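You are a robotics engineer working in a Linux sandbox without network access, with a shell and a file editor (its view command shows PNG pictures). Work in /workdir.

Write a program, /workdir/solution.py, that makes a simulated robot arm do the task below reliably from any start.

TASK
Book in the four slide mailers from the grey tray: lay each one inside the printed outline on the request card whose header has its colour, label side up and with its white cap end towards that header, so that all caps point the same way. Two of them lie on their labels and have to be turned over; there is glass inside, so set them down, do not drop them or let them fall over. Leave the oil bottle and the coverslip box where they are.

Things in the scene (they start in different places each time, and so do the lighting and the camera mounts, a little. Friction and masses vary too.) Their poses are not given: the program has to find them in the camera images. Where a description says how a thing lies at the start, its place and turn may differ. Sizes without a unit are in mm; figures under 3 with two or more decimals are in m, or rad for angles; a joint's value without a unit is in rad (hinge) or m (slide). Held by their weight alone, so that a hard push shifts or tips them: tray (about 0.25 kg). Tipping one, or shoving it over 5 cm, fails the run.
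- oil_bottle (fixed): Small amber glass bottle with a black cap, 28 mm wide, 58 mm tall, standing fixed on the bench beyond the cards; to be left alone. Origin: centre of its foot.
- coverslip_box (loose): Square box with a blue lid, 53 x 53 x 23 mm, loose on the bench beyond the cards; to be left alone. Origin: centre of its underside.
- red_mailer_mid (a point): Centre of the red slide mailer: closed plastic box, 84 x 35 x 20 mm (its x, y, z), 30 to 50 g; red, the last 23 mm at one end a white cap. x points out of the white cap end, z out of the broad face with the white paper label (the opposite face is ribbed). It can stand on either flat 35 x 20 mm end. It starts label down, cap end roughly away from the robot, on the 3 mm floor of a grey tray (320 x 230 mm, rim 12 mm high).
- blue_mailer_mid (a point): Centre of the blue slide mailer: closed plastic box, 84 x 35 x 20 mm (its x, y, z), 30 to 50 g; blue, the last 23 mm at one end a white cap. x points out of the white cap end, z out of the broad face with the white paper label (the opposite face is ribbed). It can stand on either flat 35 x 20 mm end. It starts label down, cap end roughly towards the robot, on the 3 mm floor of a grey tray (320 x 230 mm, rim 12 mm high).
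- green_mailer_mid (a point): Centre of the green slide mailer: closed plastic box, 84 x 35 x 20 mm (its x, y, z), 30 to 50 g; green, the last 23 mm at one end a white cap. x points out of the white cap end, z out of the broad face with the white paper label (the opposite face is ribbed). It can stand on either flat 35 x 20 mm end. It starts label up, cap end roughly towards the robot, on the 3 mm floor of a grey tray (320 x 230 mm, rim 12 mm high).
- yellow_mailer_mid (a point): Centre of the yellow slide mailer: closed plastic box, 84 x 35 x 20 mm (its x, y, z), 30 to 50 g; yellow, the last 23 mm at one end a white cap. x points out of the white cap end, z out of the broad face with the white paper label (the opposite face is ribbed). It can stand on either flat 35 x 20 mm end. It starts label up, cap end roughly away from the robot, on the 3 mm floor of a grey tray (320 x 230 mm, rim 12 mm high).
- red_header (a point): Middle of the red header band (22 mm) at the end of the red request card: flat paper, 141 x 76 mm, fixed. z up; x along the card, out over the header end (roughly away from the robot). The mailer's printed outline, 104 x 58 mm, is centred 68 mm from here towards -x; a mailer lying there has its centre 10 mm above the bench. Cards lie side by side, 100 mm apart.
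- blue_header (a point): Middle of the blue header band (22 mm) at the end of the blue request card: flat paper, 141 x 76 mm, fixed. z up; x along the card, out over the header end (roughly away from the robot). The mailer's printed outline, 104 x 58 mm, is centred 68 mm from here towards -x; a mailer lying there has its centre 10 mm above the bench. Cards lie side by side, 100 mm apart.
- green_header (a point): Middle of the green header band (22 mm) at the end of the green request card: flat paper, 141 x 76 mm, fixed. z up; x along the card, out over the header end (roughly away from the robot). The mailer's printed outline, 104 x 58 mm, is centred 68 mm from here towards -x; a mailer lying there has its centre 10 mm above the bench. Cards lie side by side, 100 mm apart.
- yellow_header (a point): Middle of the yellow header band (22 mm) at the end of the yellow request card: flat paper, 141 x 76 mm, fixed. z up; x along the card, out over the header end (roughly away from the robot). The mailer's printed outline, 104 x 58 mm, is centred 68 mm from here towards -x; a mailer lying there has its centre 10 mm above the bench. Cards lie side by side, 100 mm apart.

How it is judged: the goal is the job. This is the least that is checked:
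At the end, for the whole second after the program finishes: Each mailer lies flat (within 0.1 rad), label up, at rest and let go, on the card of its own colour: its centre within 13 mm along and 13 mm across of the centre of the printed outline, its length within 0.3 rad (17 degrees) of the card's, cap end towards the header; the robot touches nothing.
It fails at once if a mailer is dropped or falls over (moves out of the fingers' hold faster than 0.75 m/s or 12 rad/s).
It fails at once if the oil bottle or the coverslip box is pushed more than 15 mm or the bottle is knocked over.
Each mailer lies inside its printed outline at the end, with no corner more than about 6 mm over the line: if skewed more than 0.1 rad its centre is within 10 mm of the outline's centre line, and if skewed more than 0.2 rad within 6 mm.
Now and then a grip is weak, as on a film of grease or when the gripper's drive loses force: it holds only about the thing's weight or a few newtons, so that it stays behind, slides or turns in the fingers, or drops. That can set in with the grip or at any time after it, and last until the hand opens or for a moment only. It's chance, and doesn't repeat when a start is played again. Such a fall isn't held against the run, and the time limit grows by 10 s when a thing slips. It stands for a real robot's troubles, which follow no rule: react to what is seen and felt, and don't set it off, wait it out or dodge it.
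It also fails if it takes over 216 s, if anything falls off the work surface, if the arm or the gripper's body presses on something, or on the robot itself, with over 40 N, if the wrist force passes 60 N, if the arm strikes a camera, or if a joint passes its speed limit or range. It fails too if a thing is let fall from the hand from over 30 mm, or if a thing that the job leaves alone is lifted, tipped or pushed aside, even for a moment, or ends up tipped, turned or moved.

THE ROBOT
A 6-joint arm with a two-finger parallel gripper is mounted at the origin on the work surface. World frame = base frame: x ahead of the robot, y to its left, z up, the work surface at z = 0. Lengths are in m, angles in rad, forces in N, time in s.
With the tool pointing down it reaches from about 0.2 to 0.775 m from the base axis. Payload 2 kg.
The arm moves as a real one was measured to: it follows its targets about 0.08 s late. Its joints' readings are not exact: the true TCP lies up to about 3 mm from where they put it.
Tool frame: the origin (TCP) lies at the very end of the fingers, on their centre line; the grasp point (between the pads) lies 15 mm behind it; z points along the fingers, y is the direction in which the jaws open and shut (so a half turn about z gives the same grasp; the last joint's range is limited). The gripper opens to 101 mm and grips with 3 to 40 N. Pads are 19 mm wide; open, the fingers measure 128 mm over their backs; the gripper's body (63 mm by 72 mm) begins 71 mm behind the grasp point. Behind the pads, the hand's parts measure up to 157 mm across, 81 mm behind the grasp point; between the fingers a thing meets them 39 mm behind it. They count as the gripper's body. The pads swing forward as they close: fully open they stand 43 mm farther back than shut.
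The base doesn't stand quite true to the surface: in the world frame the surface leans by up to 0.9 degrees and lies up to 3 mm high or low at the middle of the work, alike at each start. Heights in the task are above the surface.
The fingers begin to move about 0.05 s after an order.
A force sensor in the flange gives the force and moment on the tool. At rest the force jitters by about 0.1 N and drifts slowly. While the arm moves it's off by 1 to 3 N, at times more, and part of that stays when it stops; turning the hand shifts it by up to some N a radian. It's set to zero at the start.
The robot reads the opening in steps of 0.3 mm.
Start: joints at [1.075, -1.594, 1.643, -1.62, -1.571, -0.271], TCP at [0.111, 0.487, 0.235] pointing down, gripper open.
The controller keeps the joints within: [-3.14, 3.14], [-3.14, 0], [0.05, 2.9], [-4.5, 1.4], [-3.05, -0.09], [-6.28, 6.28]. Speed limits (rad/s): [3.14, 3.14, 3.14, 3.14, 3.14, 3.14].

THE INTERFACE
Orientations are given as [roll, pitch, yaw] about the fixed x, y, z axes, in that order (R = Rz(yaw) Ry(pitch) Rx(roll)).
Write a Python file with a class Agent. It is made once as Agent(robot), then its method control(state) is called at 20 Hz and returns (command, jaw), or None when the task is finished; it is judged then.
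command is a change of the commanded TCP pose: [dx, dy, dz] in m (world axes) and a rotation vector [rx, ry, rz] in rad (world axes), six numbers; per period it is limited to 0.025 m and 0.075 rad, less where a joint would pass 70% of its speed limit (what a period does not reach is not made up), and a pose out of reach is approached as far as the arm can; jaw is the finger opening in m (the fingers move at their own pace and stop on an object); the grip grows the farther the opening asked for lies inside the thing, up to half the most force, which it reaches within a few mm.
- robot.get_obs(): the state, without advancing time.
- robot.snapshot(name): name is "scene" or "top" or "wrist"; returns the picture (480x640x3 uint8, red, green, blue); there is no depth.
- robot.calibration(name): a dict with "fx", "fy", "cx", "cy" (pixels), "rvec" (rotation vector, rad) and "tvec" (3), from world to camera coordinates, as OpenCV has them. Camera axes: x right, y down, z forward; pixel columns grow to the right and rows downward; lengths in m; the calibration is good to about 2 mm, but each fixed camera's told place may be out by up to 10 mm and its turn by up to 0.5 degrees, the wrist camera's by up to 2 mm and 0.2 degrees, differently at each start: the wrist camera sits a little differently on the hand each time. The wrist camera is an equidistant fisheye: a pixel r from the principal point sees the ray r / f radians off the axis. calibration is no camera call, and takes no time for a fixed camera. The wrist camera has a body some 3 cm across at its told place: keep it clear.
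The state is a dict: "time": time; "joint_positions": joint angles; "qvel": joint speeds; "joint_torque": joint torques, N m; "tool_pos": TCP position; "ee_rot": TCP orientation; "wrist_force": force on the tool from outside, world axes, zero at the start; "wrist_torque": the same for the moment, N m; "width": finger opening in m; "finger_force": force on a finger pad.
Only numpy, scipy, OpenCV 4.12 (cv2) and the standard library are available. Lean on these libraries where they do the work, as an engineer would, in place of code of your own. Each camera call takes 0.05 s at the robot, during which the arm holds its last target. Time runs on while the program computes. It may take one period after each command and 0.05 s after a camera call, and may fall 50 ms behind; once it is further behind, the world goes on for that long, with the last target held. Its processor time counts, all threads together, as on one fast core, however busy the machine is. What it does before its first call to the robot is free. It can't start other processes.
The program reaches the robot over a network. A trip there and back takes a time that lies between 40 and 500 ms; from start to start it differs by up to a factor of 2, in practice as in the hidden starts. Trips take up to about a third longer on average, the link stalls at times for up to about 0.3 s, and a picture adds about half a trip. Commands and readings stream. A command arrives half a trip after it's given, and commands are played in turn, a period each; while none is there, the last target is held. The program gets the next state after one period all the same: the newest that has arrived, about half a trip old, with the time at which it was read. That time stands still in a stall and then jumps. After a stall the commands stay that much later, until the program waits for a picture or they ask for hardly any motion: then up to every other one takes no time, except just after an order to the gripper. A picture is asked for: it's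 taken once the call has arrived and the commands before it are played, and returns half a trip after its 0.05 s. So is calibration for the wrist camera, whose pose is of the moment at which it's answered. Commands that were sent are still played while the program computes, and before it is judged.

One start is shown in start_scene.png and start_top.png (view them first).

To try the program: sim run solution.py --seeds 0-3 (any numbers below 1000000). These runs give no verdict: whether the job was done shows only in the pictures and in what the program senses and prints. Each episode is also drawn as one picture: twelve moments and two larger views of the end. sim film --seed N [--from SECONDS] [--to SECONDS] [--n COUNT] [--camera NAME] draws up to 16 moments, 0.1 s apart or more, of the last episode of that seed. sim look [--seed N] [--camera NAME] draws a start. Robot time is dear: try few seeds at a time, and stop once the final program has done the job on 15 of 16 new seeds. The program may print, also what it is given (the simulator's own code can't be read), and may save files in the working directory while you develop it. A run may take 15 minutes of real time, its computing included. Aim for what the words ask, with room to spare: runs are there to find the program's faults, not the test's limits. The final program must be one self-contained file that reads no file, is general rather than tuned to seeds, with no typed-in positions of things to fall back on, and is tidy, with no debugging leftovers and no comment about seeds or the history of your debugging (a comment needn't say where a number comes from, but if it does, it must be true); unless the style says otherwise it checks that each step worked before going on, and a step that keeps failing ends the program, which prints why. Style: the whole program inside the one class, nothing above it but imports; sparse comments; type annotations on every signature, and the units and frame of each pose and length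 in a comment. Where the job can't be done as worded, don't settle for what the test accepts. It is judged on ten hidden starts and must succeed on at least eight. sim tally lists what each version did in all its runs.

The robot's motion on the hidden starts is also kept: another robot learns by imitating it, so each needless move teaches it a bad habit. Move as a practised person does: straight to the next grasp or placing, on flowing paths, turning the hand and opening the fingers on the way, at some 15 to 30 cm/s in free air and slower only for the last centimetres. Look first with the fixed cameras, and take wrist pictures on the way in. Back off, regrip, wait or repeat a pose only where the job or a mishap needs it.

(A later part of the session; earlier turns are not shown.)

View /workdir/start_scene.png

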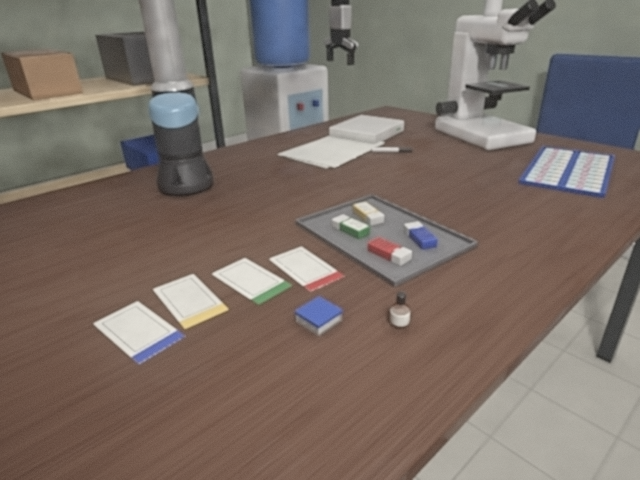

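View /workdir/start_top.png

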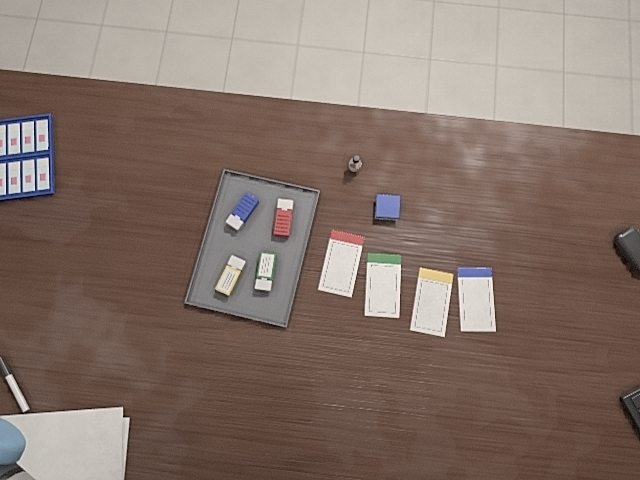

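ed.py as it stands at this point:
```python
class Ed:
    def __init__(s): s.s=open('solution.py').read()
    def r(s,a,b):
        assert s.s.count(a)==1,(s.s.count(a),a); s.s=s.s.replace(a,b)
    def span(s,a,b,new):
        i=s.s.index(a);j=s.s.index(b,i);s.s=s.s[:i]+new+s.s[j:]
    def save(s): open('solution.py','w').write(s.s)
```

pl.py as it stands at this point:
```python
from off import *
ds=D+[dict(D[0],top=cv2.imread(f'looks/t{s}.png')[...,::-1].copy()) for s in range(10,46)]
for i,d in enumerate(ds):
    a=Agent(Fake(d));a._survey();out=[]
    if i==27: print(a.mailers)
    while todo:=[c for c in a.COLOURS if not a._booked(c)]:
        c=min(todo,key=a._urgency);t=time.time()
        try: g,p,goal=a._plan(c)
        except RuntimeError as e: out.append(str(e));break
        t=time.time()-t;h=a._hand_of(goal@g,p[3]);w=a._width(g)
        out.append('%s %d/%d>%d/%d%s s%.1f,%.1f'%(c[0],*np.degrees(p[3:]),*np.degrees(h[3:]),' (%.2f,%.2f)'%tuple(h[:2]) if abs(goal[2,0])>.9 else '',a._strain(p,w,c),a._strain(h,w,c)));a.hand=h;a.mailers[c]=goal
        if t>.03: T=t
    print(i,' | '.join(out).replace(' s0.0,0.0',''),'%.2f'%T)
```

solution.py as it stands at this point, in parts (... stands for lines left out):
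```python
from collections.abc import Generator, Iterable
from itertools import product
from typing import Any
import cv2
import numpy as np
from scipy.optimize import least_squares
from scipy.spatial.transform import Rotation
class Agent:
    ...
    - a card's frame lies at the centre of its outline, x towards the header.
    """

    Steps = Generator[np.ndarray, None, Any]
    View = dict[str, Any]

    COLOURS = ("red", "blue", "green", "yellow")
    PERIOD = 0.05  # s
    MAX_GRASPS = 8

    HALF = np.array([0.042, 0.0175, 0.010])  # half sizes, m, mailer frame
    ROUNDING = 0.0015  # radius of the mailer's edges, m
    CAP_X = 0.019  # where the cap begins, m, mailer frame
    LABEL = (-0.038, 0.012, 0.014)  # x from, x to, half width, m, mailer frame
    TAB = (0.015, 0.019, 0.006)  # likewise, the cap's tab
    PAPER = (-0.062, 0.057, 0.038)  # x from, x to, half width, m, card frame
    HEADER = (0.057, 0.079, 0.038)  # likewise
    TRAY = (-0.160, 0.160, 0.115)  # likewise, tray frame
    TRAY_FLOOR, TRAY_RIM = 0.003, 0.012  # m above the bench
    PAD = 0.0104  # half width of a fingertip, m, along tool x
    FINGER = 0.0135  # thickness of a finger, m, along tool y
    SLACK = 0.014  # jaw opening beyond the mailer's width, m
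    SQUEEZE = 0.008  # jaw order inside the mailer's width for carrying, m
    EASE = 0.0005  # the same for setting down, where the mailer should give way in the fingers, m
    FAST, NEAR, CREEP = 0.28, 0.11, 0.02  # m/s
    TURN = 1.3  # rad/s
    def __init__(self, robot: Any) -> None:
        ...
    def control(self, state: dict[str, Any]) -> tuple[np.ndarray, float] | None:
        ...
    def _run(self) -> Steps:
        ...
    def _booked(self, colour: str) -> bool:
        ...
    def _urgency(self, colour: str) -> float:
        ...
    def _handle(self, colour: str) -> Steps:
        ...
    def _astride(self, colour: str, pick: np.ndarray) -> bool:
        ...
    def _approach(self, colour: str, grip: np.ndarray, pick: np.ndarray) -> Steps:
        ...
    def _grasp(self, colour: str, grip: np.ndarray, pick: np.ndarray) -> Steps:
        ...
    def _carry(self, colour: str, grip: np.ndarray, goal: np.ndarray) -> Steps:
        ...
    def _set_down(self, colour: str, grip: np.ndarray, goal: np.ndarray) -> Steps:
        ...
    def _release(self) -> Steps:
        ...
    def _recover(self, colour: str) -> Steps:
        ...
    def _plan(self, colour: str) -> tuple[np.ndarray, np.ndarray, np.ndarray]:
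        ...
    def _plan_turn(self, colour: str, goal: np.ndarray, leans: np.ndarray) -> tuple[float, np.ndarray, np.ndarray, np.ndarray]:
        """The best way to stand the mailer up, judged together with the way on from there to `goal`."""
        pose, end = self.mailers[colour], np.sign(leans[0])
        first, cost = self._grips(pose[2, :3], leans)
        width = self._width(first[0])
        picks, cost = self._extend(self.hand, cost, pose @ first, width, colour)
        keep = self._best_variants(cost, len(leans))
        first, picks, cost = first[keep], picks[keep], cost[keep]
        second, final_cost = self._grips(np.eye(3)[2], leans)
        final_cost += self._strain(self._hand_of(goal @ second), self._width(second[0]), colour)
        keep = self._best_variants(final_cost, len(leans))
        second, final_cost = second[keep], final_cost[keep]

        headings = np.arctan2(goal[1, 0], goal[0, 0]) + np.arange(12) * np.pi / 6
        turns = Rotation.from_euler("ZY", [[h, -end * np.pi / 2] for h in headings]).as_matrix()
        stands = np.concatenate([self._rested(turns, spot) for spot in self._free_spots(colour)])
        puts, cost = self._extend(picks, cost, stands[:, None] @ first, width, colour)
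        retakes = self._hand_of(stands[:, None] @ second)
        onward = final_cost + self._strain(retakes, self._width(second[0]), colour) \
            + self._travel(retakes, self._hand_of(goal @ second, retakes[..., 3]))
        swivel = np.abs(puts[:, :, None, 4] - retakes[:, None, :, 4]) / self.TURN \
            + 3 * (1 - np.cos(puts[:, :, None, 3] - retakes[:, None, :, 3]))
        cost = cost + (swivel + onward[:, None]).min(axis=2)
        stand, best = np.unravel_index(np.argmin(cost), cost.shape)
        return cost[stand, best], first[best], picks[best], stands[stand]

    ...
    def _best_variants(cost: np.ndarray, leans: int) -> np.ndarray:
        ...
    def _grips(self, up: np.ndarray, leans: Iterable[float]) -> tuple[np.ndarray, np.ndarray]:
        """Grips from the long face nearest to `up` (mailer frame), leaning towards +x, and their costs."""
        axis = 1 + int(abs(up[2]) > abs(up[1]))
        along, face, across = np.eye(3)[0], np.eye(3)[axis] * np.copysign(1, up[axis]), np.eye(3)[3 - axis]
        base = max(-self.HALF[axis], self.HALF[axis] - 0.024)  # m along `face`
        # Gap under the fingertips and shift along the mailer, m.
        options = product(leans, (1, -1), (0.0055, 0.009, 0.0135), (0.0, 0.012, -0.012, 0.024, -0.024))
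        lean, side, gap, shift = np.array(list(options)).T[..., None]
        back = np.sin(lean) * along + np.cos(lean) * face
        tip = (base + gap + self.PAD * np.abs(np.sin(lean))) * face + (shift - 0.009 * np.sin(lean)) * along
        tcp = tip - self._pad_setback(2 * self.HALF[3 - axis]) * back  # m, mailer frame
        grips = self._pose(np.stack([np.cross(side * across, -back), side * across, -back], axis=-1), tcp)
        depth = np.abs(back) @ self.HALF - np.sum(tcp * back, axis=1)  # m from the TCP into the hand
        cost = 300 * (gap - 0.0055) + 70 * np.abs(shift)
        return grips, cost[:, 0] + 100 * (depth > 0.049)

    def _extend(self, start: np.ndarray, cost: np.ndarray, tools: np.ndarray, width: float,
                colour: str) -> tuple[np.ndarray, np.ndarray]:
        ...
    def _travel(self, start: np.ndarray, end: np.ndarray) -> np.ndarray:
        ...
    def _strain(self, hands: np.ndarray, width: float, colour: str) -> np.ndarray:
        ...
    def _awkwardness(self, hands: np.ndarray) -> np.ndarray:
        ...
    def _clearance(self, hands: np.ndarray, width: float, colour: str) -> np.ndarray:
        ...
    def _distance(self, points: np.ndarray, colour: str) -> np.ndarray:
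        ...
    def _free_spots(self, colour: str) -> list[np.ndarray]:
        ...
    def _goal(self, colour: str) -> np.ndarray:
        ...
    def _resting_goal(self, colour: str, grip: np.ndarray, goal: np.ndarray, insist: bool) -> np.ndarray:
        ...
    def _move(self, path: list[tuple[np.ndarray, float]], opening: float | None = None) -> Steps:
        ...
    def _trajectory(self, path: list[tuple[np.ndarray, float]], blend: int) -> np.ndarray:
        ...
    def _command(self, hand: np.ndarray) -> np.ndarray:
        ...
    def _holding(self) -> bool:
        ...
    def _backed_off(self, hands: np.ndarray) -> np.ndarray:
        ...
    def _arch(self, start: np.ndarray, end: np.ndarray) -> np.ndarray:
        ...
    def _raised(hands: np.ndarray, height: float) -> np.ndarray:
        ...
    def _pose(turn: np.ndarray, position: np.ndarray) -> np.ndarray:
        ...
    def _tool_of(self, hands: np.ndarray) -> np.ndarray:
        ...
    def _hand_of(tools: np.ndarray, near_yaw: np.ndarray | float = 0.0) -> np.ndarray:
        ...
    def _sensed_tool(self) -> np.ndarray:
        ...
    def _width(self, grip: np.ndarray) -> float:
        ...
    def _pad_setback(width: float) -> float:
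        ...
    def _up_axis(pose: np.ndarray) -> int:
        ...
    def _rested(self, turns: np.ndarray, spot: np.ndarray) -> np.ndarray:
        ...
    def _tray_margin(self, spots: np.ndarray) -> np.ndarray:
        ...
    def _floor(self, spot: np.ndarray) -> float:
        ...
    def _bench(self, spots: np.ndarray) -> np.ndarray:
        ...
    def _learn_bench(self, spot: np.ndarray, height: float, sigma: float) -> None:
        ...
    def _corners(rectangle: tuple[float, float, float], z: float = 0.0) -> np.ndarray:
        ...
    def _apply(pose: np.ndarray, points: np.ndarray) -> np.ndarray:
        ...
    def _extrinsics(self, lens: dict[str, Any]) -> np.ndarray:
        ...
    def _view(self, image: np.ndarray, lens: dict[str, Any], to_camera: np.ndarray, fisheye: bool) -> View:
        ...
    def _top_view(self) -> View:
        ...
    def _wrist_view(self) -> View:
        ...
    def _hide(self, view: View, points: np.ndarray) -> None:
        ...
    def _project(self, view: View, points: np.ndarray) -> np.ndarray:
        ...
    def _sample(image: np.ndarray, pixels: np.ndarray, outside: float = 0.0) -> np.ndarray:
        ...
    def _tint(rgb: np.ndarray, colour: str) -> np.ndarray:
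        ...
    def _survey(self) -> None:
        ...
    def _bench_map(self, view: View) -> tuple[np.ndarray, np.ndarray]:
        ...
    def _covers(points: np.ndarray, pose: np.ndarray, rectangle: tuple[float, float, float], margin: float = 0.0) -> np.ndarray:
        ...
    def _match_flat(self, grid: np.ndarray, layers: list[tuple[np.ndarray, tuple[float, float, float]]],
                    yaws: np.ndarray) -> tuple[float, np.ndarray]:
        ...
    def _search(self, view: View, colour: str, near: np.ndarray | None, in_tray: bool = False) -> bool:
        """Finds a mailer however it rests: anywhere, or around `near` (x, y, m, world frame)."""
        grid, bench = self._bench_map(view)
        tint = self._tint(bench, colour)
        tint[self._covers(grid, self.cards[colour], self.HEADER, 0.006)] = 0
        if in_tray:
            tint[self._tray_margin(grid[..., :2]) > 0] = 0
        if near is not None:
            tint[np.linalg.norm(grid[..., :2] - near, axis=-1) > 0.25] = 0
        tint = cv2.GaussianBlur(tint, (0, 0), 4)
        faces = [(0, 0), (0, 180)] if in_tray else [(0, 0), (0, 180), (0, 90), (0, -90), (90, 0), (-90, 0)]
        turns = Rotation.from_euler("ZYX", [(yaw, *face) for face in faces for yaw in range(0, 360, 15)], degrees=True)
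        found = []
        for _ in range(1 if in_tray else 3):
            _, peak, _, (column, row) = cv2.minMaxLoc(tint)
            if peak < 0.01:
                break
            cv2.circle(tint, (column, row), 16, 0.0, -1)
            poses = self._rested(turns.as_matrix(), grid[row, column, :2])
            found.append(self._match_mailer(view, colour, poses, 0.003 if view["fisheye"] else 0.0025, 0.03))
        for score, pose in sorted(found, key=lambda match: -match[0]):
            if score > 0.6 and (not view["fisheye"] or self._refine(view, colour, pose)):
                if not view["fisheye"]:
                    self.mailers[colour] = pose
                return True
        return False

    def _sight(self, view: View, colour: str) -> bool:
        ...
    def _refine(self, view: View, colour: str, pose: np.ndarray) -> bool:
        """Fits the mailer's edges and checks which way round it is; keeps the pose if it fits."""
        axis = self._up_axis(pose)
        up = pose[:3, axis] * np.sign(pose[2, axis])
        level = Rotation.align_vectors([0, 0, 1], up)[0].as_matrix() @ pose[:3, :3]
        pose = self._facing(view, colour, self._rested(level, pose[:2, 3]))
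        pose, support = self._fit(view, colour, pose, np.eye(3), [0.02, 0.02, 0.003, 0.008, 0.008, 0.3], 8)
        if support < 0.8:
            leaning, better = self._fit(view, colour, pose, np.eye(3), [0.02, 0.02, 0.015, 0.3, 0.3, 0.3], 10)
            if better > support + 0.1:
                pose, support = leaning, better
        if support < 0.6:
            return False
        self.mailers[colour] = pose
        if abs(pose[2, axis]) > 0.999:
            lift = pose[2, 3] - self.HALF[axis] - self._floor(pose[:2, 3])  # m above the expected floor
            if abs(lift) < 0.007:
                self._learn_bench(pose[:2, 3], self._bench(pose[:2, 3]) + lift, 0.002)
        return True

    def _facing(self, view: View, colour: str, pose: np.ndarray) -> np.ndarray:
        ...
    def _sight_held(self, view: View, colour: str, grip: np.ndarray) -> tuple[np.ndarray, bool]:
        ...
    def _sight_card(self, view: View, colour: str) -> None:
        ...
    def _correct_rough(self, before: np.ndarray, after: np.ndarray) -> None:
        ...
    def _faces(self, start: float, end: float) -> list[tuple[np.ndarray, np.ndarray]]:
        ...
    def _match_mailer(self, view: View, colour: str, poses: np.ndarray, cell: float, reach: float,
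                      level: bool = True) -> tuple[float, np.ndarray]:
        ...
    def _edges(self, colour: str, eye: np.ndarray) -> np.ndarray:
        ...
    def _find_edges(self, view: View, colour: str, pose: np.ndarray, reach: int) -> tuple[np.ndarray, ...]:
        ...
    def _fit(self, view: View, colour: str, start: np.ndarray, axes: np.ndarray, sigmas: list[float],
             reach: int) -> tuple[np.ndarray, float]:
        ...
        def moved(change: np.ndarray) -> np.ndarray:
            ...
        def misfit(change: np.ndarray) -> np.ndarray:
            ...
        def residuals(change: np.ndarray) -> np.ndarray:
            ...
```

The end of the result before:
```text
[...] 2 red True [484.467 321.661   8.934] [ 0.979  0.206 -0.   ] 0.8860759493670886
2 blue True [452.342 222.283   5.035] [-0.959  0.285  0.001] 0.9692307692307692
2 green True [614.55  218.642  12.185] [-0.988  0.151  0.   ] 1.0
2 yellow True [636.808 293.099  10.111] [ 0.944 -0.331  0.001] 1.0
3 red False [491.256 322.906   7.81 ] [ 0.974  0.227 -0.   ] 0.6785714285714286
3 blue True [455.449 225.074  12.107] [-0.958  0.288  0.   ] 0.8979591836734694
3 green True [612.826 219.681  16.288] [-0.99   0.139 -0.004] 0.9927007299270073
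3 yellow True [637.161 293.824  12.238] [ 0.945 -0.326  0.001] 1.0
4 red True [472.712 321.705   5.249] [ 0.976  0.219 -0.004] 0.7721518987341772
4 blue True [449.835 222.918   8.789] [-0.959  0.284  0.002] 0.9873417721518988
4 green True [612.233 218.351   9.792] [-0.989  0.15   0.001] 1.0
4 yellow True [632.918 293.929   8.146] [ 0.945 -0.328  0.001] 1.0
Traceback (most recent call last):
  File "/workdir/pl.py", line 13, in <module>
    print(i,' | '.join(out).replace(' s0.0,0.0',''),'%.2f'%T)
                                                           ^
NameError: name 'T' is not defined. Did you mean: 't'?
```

```bash
cd /workdir; sed -i 's/out=\[\]$/out=[];T=0/; s/if t>.03: T=t/T=max(T,t)/' pl.py; python3 pl.py
```

```text
0 g 15/0>184/0 | y 194/0>181/0 | r 165/46>95/-44 (0.61,0.30) | r 95/51>5/-39 | b 0/-39>-5/51 (0.44,0.35) | b -5/-57>-5/32 0.01
1 y 0/0>0/0 | g 0/0>-176/0 | b -180/-46>-173/44 (0.41,-0.34) | b -173/-43>-173/46 | r -180/39>-267/-51 (0.55,0.17) | r -267/57>2/-32 s0.0,2.3 0.01
2 g 0/0>-174/0 | y -195/0>-176/0 | b -195/46>-147/-44 (0.51,-0.06) | b -147/44>-177/-46 | r -194/-45>-268/44 (0.39,-0.11) | r -268/-57>1/32 0.02
3 y 165/0>185/0 | g 165/0>2/0 | b -15/46>-28/-44 (0.46,0.23) | b -28/44>1/-46 | r -165/45>-61/-44 (0.46,-0.10) | r -61/44>-1/-46 0.01
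4 g 15/0>180/0 | y 209/0>182/0 | r 180/46>89/-44 (0.62,0.12) | r 89/57>0/-32 | b 15/-46>55/44 (0.37,-0.10) | b 55/-57>-4/31 0.02
5 y 15/0>-2/0 | g 15/0>178/0 | r 180/46>64/-44 (0.50,-0.14) | r 64/57>4/-31 | b 0/-46>-36/44 (0.61,0.27) | b -36/-64>-6/25 0.01
6 g 0/0>175/0 | y 149/0>173/0 | r 149/46>90/-44 (0.60,0.17) | r 90/58>0/-32 | b -29/-46>-29/44 (0.50,0.23) | b -29/-57>0/31 0.01
7 g 15/0>185/0 | y 194/0>176/0 | b 194/25>149/-65 (0.49,0.13) | b 149/44>179/-45 | r 210/-32>270/58 (0.41,-0.10) | r 270/-65>0/25 0.01
8 g 150/0>-6/0 | y -15/0>-10/0 | b -29/-46>-64/44 (0.66,0.29) | b -64/-64>-4/25 | r -30/46>-130/-44 (0.37,-0.08) | r -130/44>-190/-45 0.01
9 y 165/0>166/0 | g 194/0>-3/0 | b -15/46>-14/-44 (0.56,0.24) | b -14/43>-14/-46 | r 0/46>82/-44 (0.36,-0.11) | r 82/43>172/-46 0.01
10 y 0/0>4/0 | g -15/0>-185/0 | r -210/46>-265/-44 (0.36,-0.09) | r -85/-51>-175/39 | b -179/46>-155/-44 (0.56,-0.25) | b -155/51>-185/-39 0.01
11 g 0/0>175/0 | y 149/0>171/0 | r 149/46>91/-44 (0.66,0.17) | r 91/43>1/-46 | b -29/-46>-10/44 (0.54,0.22) | b -10/-57>-10/32 0.02
12 g 165/0>-3/0 | y 0/0>-11/0 | b -29/46>-74/-44 (0.43,-0.09) | b -74/43>-14/-46 | r -15/-32>-103/58 (0.44,-0.09) | r -103/-44>-193/46 0.01
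13 g 165/0>-11/0 | y -30/0>-11/0 | r -30/-46>-124/44 (0.36,-0.11) | r -124/-43>-184/46 | b -180/-46>-213/44 (0.45,0.13) | b -213/-57>-183/31 0.01
14 y 165/0>174/0 | g 165/0>-16/0 | r -15/46>-97/-44 (0.48,0.13) | r -97/44>-187/-45 | b -180/-32>-167/58 (0.51,-0.35) | b -167/-43>-197/46 0.01
15 y 149/0>169/0 | g 135/0>-10/0 | b -29/-46>-62/44 (0.69,0.16) | b -62/-58>-2/31 | r -15/-46>-92/44 (0.60,0.23) | r -92/-57>-182/32 0.01
16 g 150/0>-2/0 | y -45/0>-12/0 | b -29/32>-67/-58 (0.65,0.15) | b -67/44>-7/-46 | r -45/46>-102/-44 (0.50,0.21) | r -102/50>-192/-39 0.01
17 g 135/0>0/0 | y -45/0>0/0 | b -60/-46>-32/44 (0.49,0.14) | b -32/-58>-2/32 | r -30/-46>-94/44 (0.65,0.14) | r -94/-50>-184/39 0.01
18 y 165/0>169/0 | g 180/0>-4/0 | b 0/46>48/-44 (0.36,-0.09) | b 48/57>-11/-32 | r 15/46>85/-44 (0.41,-0.09) | r 85/58>175/-32 0.02
19 y 29/0>0/0 | g 30/0>184/0 | b 194/-45>179/44 (0.56,-0.14) | b 179/-43>179/46 s0.0,0.2 | r 180/32>93/-58 (0.52,0.18) | r 93/57>3/-31 0.01
20 g 0/0>173/0 | y 165/0>165/0 | b 150/46>171/-44 (0.51,-0.26) | b 171/43>171/-46 | r 0/-46>109/44 (0.49,-0.05) | r 109/-64>169/25 0.01
21 g 0/0>177/0 | y 165/0>172/0 | b 135/-32>146/58 (0.62,0.07) | b 146/-43>176/46 | r 135/46>45/-44 (0.39,-0.10) | r 45/43>-14/-46 0.01
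22 y 165/0>169/0 | g 180/0>-1/0 | r -15/-46>-94/44 (0.65,0.06) | r -94/-50>-184/39 | b -179/46>-187/-44 (0.48,-0.36) | b -187/43>-187/-45 0.01
23 g 15/0>177/0 | y 209/0>174/0 | b 210/-46>232/44 (0.35,-0.10) | b 232/-44>172/46 | r 210/32>265/-58 (0.58,0.28) | r 265/51>-4/-39 0.01
24 g 165/0>-5/0 | y -15/0>-11/0 | r 0/-39>108/51 (0.55,-0.16) | r 108/-51>168/39 | b 180/46>169/-44 (0.51,-0.25) | b 169/43>169/-46 0.01
25 g 150/0>-12/0 | y -30/0>-6/0 | b -29/-46>-42/44 (0.61,0.12) | b -42/-57>-12/32 | r -45/-46>-124/44 (0.43,-0.11) | r -124/-43>-184/46 0.01
26 y 149/0>169/0 | g 150/0>-12/0 | r -45/32>-127/-58 (0.37,-0.03) | r -127/57>-187/-32 | b -225/-46>-214/44 (0.48,0.15) | b -214/-43>-184/46 0.01
{'red': array([[ 0.866, -0.5  , -0.   ,  0.634],
       [-0.5  , -0.866, -0.   ,  0.144],
       [ 0.   ,  0.   , -1.   ,  0.013],
       [ 0.   ,  0.   ,  0.   ,  1.   ]]), 'blue': array([[-0.966,  0.259,  0.   ,  0.485],
       [ 0.259,  0.966,  0.   ,  0.134],
       [ 0.   ,  0.   , -1.   ,  0.013],
       [ 0.   ,  0.   ,  0.   ,  1.   ]]), 'green': array([[-0.866, -0.5  ,  0.   ,  0.513],
       [ 0.5  , -0.866,  0.   ,  0.218],
       [ 0.   ,  0.   ,  1.   ,  0.013],
       [ 0.   ,  0.   ,  0.   ,  1.   ]]), 'yellow': array([[ 0.866, -0.5  , -0.   ,  0.617],
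       [-0.5  , -0.866, -0.   ,  0.062],
       [ 0.   ,  0.   , -1.   ,  0.013],
       [ 0.   ,  0.   ,  0.   ,  1.   ]])}
27 g 150/0>-10/0 | y -30/32>-107/-58 (0.62,0.06) | y -107/50>-197/-39 | b -195/-46>-223/44 (0.48,0.13) | b -223/-44>-193/46 | r -210/46>-280/-44 (0.63,0.14) | r -280/58>-10/-32 0.01
28 g 165/0>-8/0 | y -15/0>-10/0 | r -45/32>-100/-58 (0.60,0.07) | r -100/44>-190/-46 | b -195/-46>-218/44 (0.47,0.18) | b -218/-64>-188/25 0.02
29 g 15/0>173/0 | y 209/0>182/0 | b 225/46>242/-44 (0.39,-0.09) | b 242/44>182/-46 | r 210/46>276/-44 (0.58,0.30) | r 276/51>6/-38 0.02
30 g 15/0>180/0 | y 180/0>174/0 | b 180/-46>172/44 (0.53,-0.25) | b 172/-44>172/46 | r 180/46>91/-44 (0.42,-0.10) | r 91/44>1/-46 0.01
31 g 15/0>170/0 | y 180/0>177/0 s0.0,0.1 | b 150/-46>147/44 (0.59,0.20) | b 147/-43>177/46 | r 180/46>81/-44 (0.51,-0.16) | r 81/57>-8/-31 0.02
32 g 0/0>175/0 | y 180/0>171/0 | b 194/46>169/-44 (0.55,0.24) | b 169/43>169/-46 | r 180/-46>269/44 (0.43,-0.05) | r 269/-64>0/25 0.01
33 g 0/0>171/0 | y 180/0>172/0 | b 180/-46>137/44 (0.42,0.21) | b 137/-50>167/39 | r 180/32>260/-58 (0.43,0.31) | r 80/-57>170/32 0.01
34 g 150/0>4/0 | y 0/0>8/0 | b -15/46>-32/-44 (0.46,0.13) | b -32/43>-2/-46 | r -15/-46>-90/44 (0.60,0.10) | r -90/-51>-180/39 0.01
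35 g 165/0>-10/0 | y 0/0>0/0 | r -15/46>-100/-44 (0.35,-0.11) | r -100/50>-190/-39 | b -209/-46>-219/44 (0.57,0.21) | b -219/-57>-189/31 0.02
36 g 15/0>170/0 | y 209/0>177/0 | b 165/46>169/-44 (0.48,-0.36) | b 169/44>169/-46 | r 180/46>263/-44 (0.43,-0.12) | r 83/-44>173/46 0.01
37 g 165/0>2/0 | y -15/0>-2/0 | b -15/39>-33/-51 (0.59,0.20) | b -33/43>-3/-45 | r 0/-32>-117/58 (0.42,-0.09) | r -117/-44>-177/46 0.02
38 g 15/0>169/0 | y 180/0>176/0 | r 194/45>261/-44 (0.37,-0.11) | r 81/-50>171/39 | b 180/25>142/-65 (0.50,0.34) | b 142/44>172/-46 0.02
39 g 15/0>180/0 | y 165/0>177/0 | b 194/-31>199/58 (0.58,-0.15) | b 199/-43>169/46 | r 194/-38>262/51 (0.46,-0.04) | r 262/-64>-7/25 0.02
40 g 15/0>180/0 | y 194/0>177/0 | b 225/-46>214/44 (0.59,-0.04) | b 214/-43>184/45 | r 225/46>270/-44 (0.63,0.28) | r 270/44>0/-46 0.01
41 g 0/0>172/0 | y 180/0>173/0 | b 210/-46>231/44 (0.37,-0.09) | b 231/-50>171/39 | r 194/-46>256/44 (0.38,-0.09) | r 256/-57>-13/32 0.01
42 g 15/0>176/0 | y 194/0>179/0 | b 225/46>240/-44 (0.49,-0.05) | b 240/44>180/-46 | r 209/-46>264/44 (0.37,-0.10) | r 264/-57>-5/32 0.01
43 y 15/0>-8/0 | g 15/0>171/0 | b 194/46>204/-44 (0.47,-0.26) | b 204/44>174/-46 | r 180/-46>259/44 (0.36,-0.10) | r 259/-57>-10/32 0.01
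```

```bash
cd /workdir; python3 - <<'E'
from ed import Ed
e=Ed()
e.r('''        cost = cost + (swivel + onward[:, None]).min(axis=2)
''','''        last_yaws = self._hand_of(goal @ second, puts[..., 3:4])[..., 3]
        unwinding = 10 * (np.abs(last_yaws - puts[..., 3:4]) > np.pi)
        cost = cost + (swivel + unwinding + onward[:, None]).min(axis=2) + 10 * (np.abs(puts[..., 3]) > 4.8)
''')
e.r('''    PERIOD = 0.05''','''    LABEL_DOWN = ("red", "blue")  # at the start
    PERIOD = 0.05''')
e.r('''        faces = [(0, 0), (0, 180)] if in_tray else [(0, 0), (0, 180), (0, 90), (0, -90), (90, 0), (-90, 0)]
''','''        faces = [(0, 0), (0, 180), (0, 90), (0, -90), (90, 0), (-90, 0)]  # pitch and roll, degrees
        if at_start:
            faces = [faces[colour in self.LABEL_DOWN]]
''')
e.s=e.s.replace("in_tray","at_start")
e.r("range(0, 360, 15)], degrees=True)","range(0, 360, 10)], degrees=True)")
e.r("self._bench(pose[:2, 3]) + lift, 0.002)","self._bench(pose[:2, 3]) + lift, 0.003)")
e.r("(0.0055, 0.009, 0.0135)","(0.006, 0.0095, 0.0135)");e.r("gap - 0.0055","gap - 0.006")
e.save()
E
python3 pl.py | cut -c1-170 | sed -n '2p;11p;21p;24p;28p;34p;37p;39p'; sh dev.sh 0-1
```

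```text
1 y 0/0>0/0 | g 10/0>183/0 | b 180/-46>186/44 (0.41,-0.34) | b 186/-43>186/46 | r 190/39>92/-51 (0.55,0.17) | r 92/57>2/-32 s0.0,2.3 0.02
10 y 0/0>4/0 | g -20/0>-185/0 | r -200/46>-85/-44 (0.36,-0.09) | r -85/44>4/-46 | b 0/-46>54/44 (0.43,-0.09) | b 54/-64>-5/25 0.01
20 g 0/0>173/0 | y 170/0>165/0 | b 160/46>171/-44 (0.51,-0.26) | b 171/43>171/-46 | r -9/-46>109/44 (0.49,-0.05) | r 109/-64>169/25 0.01
23 g 9/0>177/0 | y 220/0>174/0 | b 210/-46>232/44 (0.35,-0.10) | b 232/-44>172/46 | r 210/32>85/-58 (0.56,-0.15) | r 85/50>-4/-39 0.01
{'red': array([[ 0.94 , -0.342, -0.   ,  0.636],
       [ 0.   ,  0.   ,  0.   ,  1.   ]]), 'green': array([[-0.866, -0.5  ,  0.   ,  0.513],
       [ 0.   ,  0.   ,  0.   ,  1.   ]]), 'yellow': array([[ 0.866,  0.5  ,  0.   ,  0.617],
       [ 0.   ,  0.   ,  1.   ,  0.013],
seed 0: ran (57.54 s, 0.47 s of it while the program computed)
  peaks (forces smoothed over 0.04 s; joint_speed as a share of its limit): {'wrist_N': 14.07, 'joint_speed': 0.69}
  printed:
    /workdir/data/r4254.pkl
    3.9   sight yellow True [-9.5 -0.9 -2.4] [-0.  -0.1  1.1] [1.0] oncard 
    3.9 grasp yellow [635. 298.   3. 161.   0.] -> [544. -48.   9.] [185.   0.] 0.00s
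    7.6   held False [0.2 1.8 0.9] pitch -1.0 [0.95] w 34.4 F 20.1
    9.8   down dz -1.8 peak 13.6 t 2.2 ff 7.5 bench [-1.7 -0.8 -0.5]
    10.1   sight yellow True [ 0.2  0.  -1. ] [ 0.  -0.2  0.3] [0.96] oncard [ 0.2 -0.   7.2]
    12.2   sight green True [-2.  -0.9 -1.8] [-0.  -0.1  1. ] [0.98] oncard 
    12.2 grasp green [612. 221.   3. 171.   0.] -> [ 543. -253.    8.] [ 3. -0.] 0.00s
    16.9   held False [ 0.  -0.1  0.1] pitch -0.8 [0.91] w 34.4 F 20.0
    18.6   down dz 0.3 peak 14.5 t 1.7 ff 7.5 bench [-1.7 -0.3 -2.2]
    19.0   sight green True [-0.7 -0.4 -2.2] [-0.   0.   0.3] [0.94] oncard [-0.7 -0.3  7.6]
    21.8   sight blue True [-8.6  0.8 -5.9] [-0.   0.1  4. ] [1.0] oncard 
    21.8 grasp blue [441. 229.   8. -16.  46.] -> [450. 227.  42.] [-28. -44.] 0.02s
    25.7   held False [ 0.5  0.3 -2.1] pitch 0.8 [1.0] w 34.4 F 18.3
    28.3   down dz -3.6 peak 14.8 t 2.6 ff 7.8 bench [-3.   6.7 -6.5]
    30.5   sight blue True [-3.9  3.3  2.2] [ 0.1 -0.   0.3] [1.0] oncard 
    30.5 grasp blue [446. 230.  31. -28.  44.] -> [ 523. -353.    9.] [  2. -46.] 0.00s
    34.6   held False [ 1.5 -0.3 -1.8] pitch 1.2 [0.98] w 34.4 F 18.5
    36.8   down dz -2.4 peak 12.9 t 2.1 ff 7.3 bench [-3.2  7.7 -4.6]
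    37.1   sight blue True [ 0.3 -0.4  1.7] [-0.  -0.1  0.2] [0.99] oncard [ 0.3 -0.5  8.7]
    40.8   sight red True [ 7.2  0.3 -5.6] [-0.1 -0.1  1.7] [1.0] oncard 
    40.8 grasp red [ 493.  325.    8. -168.   46.] -> [449. -99.  39.] [-62. -44.] 0.02s
    45.2   held False [ 0.8 -0.  -1.6] pitch 0.8 [1.0] w 34.4 F 21.6
    47.2   down dz -1.6 peak 13.9 t 2.0 ff 7.6 bench [-3.1 13.4 -5. ]
    49.3   sight red True [-1.7  4.5  0.8] [ 0.1 -0.1  1.1] [1.0] oncard 
    49.3 grasp red [448. -95.  29. -61.  44.] -> [ 578. -146.    9.] [ -2. -46.] 0.00s
    52.6   held False [ 1.7  0.1 -1.8] pitch 0.6 [1.0] w 34.4 F 18.4
    54.8   down dz -2.1 peak 10.3 t 2.2 ff 7.9 bench [-3.2 12.6 -4.9]
    55.2   sight red True [ 0.3 -0.   1.8] [-0.  -0.1  0.5] [0.94] oncard [ 0.3 -0.   9. ]
    All four mailers are booked in
seed 1: ran (53.69 s, 0.31 s of it while the program computed)
  peaks (forces smoothed over 0.04 s; joint_speed as a share of its limit): {'wrist_N': 14.38, 'joint_speed': 0.66}
  printed:
    /workdir/data/r22530.pkl
    3.5   sight yellow True [  8.  -14.8  -5.9] [ 0.  -0.1 -0.1] [0.97] oncard 
    3.5 grasp yellow [430.  32.  -1.  -0.  -0.] -> [ 534. -153.    7.] [ 0. -0.] 0.00s
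    6.9   held False [-1.3 -0.5  0.6] pitch 0.4 [0.96] w 34.4 F 18.7
    9.1   down dz -2.3 peak 14.4 t 2.1 ff 8.4 bench [-3.1  1.3 -0.3]
    9.4   sight yellow True [-1.7 -0.3 -2. ] [ 0.  -0.  -0.1] [0.97] oncard [-1.7 -0.3  5.5]
    11.3   sight green True [-1.1  3.1 -4.6] [ 0.   0.2 -2.6] [0.94] oncard 
    11.3 grasp green [557.  85.   1.   7.   0.] -> [ 531. -252.    7.] [184.   0.] 0.00s
    16.1   held False [ 0.4  0.3 -0.7] pitch -0.4 [1.0] w 34.4 F 19.8
    18.0   down dz -0.8 peak 13.9 t 1.9 ff 7.8 bench [-3.5  0.6 -2.5]
    18.4   sight green True [-0.  -0.3  0.6] [ 0.  -0.3  0.1] [0.93] oncard [-0.  -0.3  8.9]
    20.8   sight blue True [-2.9  4.1 -4.8] [-0.   0.  -2.4] [0.99] oncard 
    20.8 grasp blue [422. 112.   9. 178. -46.] -> [ 417. -354.   39.] [186.  44.] 0.01s
    25.0   held False [ 1.  -1.7  0.8] pitch -0.0 [0.0, 0.0] w 34.4 F 18.4
    27.3   down dz -4.1 peak 13.8 t 2.3 ff 7.6 bench [-3.6  8.3 -1.4]
    29.3   sight blue True [-4.7 -2.   3.8] [-0.3 -0.1  0. ] [0.88] oncard 
    29.3 grasp blue [ 413. -356.   30.  187.  -44.] -> [ 537. -346.    7.] [186.  46.] 0.00s
    32.4   held False [-1.4  0.1 -0.1] pitch -1.9 [0.75, 0.75] w 34.4 F 18.9
    34.4   down dz -1.3 peak 12.8 t 1.9 ff 7.7 bench [-3.6  7.9 -2. ]
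    34.7   sight blue True [ 1.6 -0.6  0. ] [-0.  -0.  -0.3] [0.8] oncard [ 1.6 -0.7  7.5]
    37.5   sight red True [ 7.6  2.9 -6.9] [-0.  -0.1 -6.4] [1.0] oncard 
    37.5 grasp red [571. 154.   7. 184.  46.] -> [561. 154.  41.] [ 93. -44.] 0.02s
    41.9   held False [-1.  -0.  -1.2] pitch -0.1 [1.0] w 34.4 F 21.5
    43.5   down dz -0.5 peak 15.3 t 1.7 ff 8.1 bench [-4.2  6.9 -3.7]
    45.7   sight red True [ 2.1 -5.7  2.5] [-1.1 -0.4  4.5] [0.35, 0.97] oncard 
    45.7 grasp red [563. 154.  36.  97.  59.] -> [532. -49.   6.] [  3. -32.] 0.00s
    49.5   held False [0.4 0.1 0. ] pitch -3.7 [0.98] w 33.8 F 18.4
    50.9   down dz 1.6 peak 6.0 t 1.4 ff 5.3 bench [-3.8  7.2 -2.8]
    51.3   sight red True [ 1.   0.6 -1.2] [-0.   0.  -0.2] [0.87] oncard [ 1.  -3.5  6.7]
    All four mailers are booked in
seed 0 drawn, picture: /workdir/pics/film_14_0.png
seed 1 drawn, picture: /workdir/pics/film_14_1.png
2 run
```

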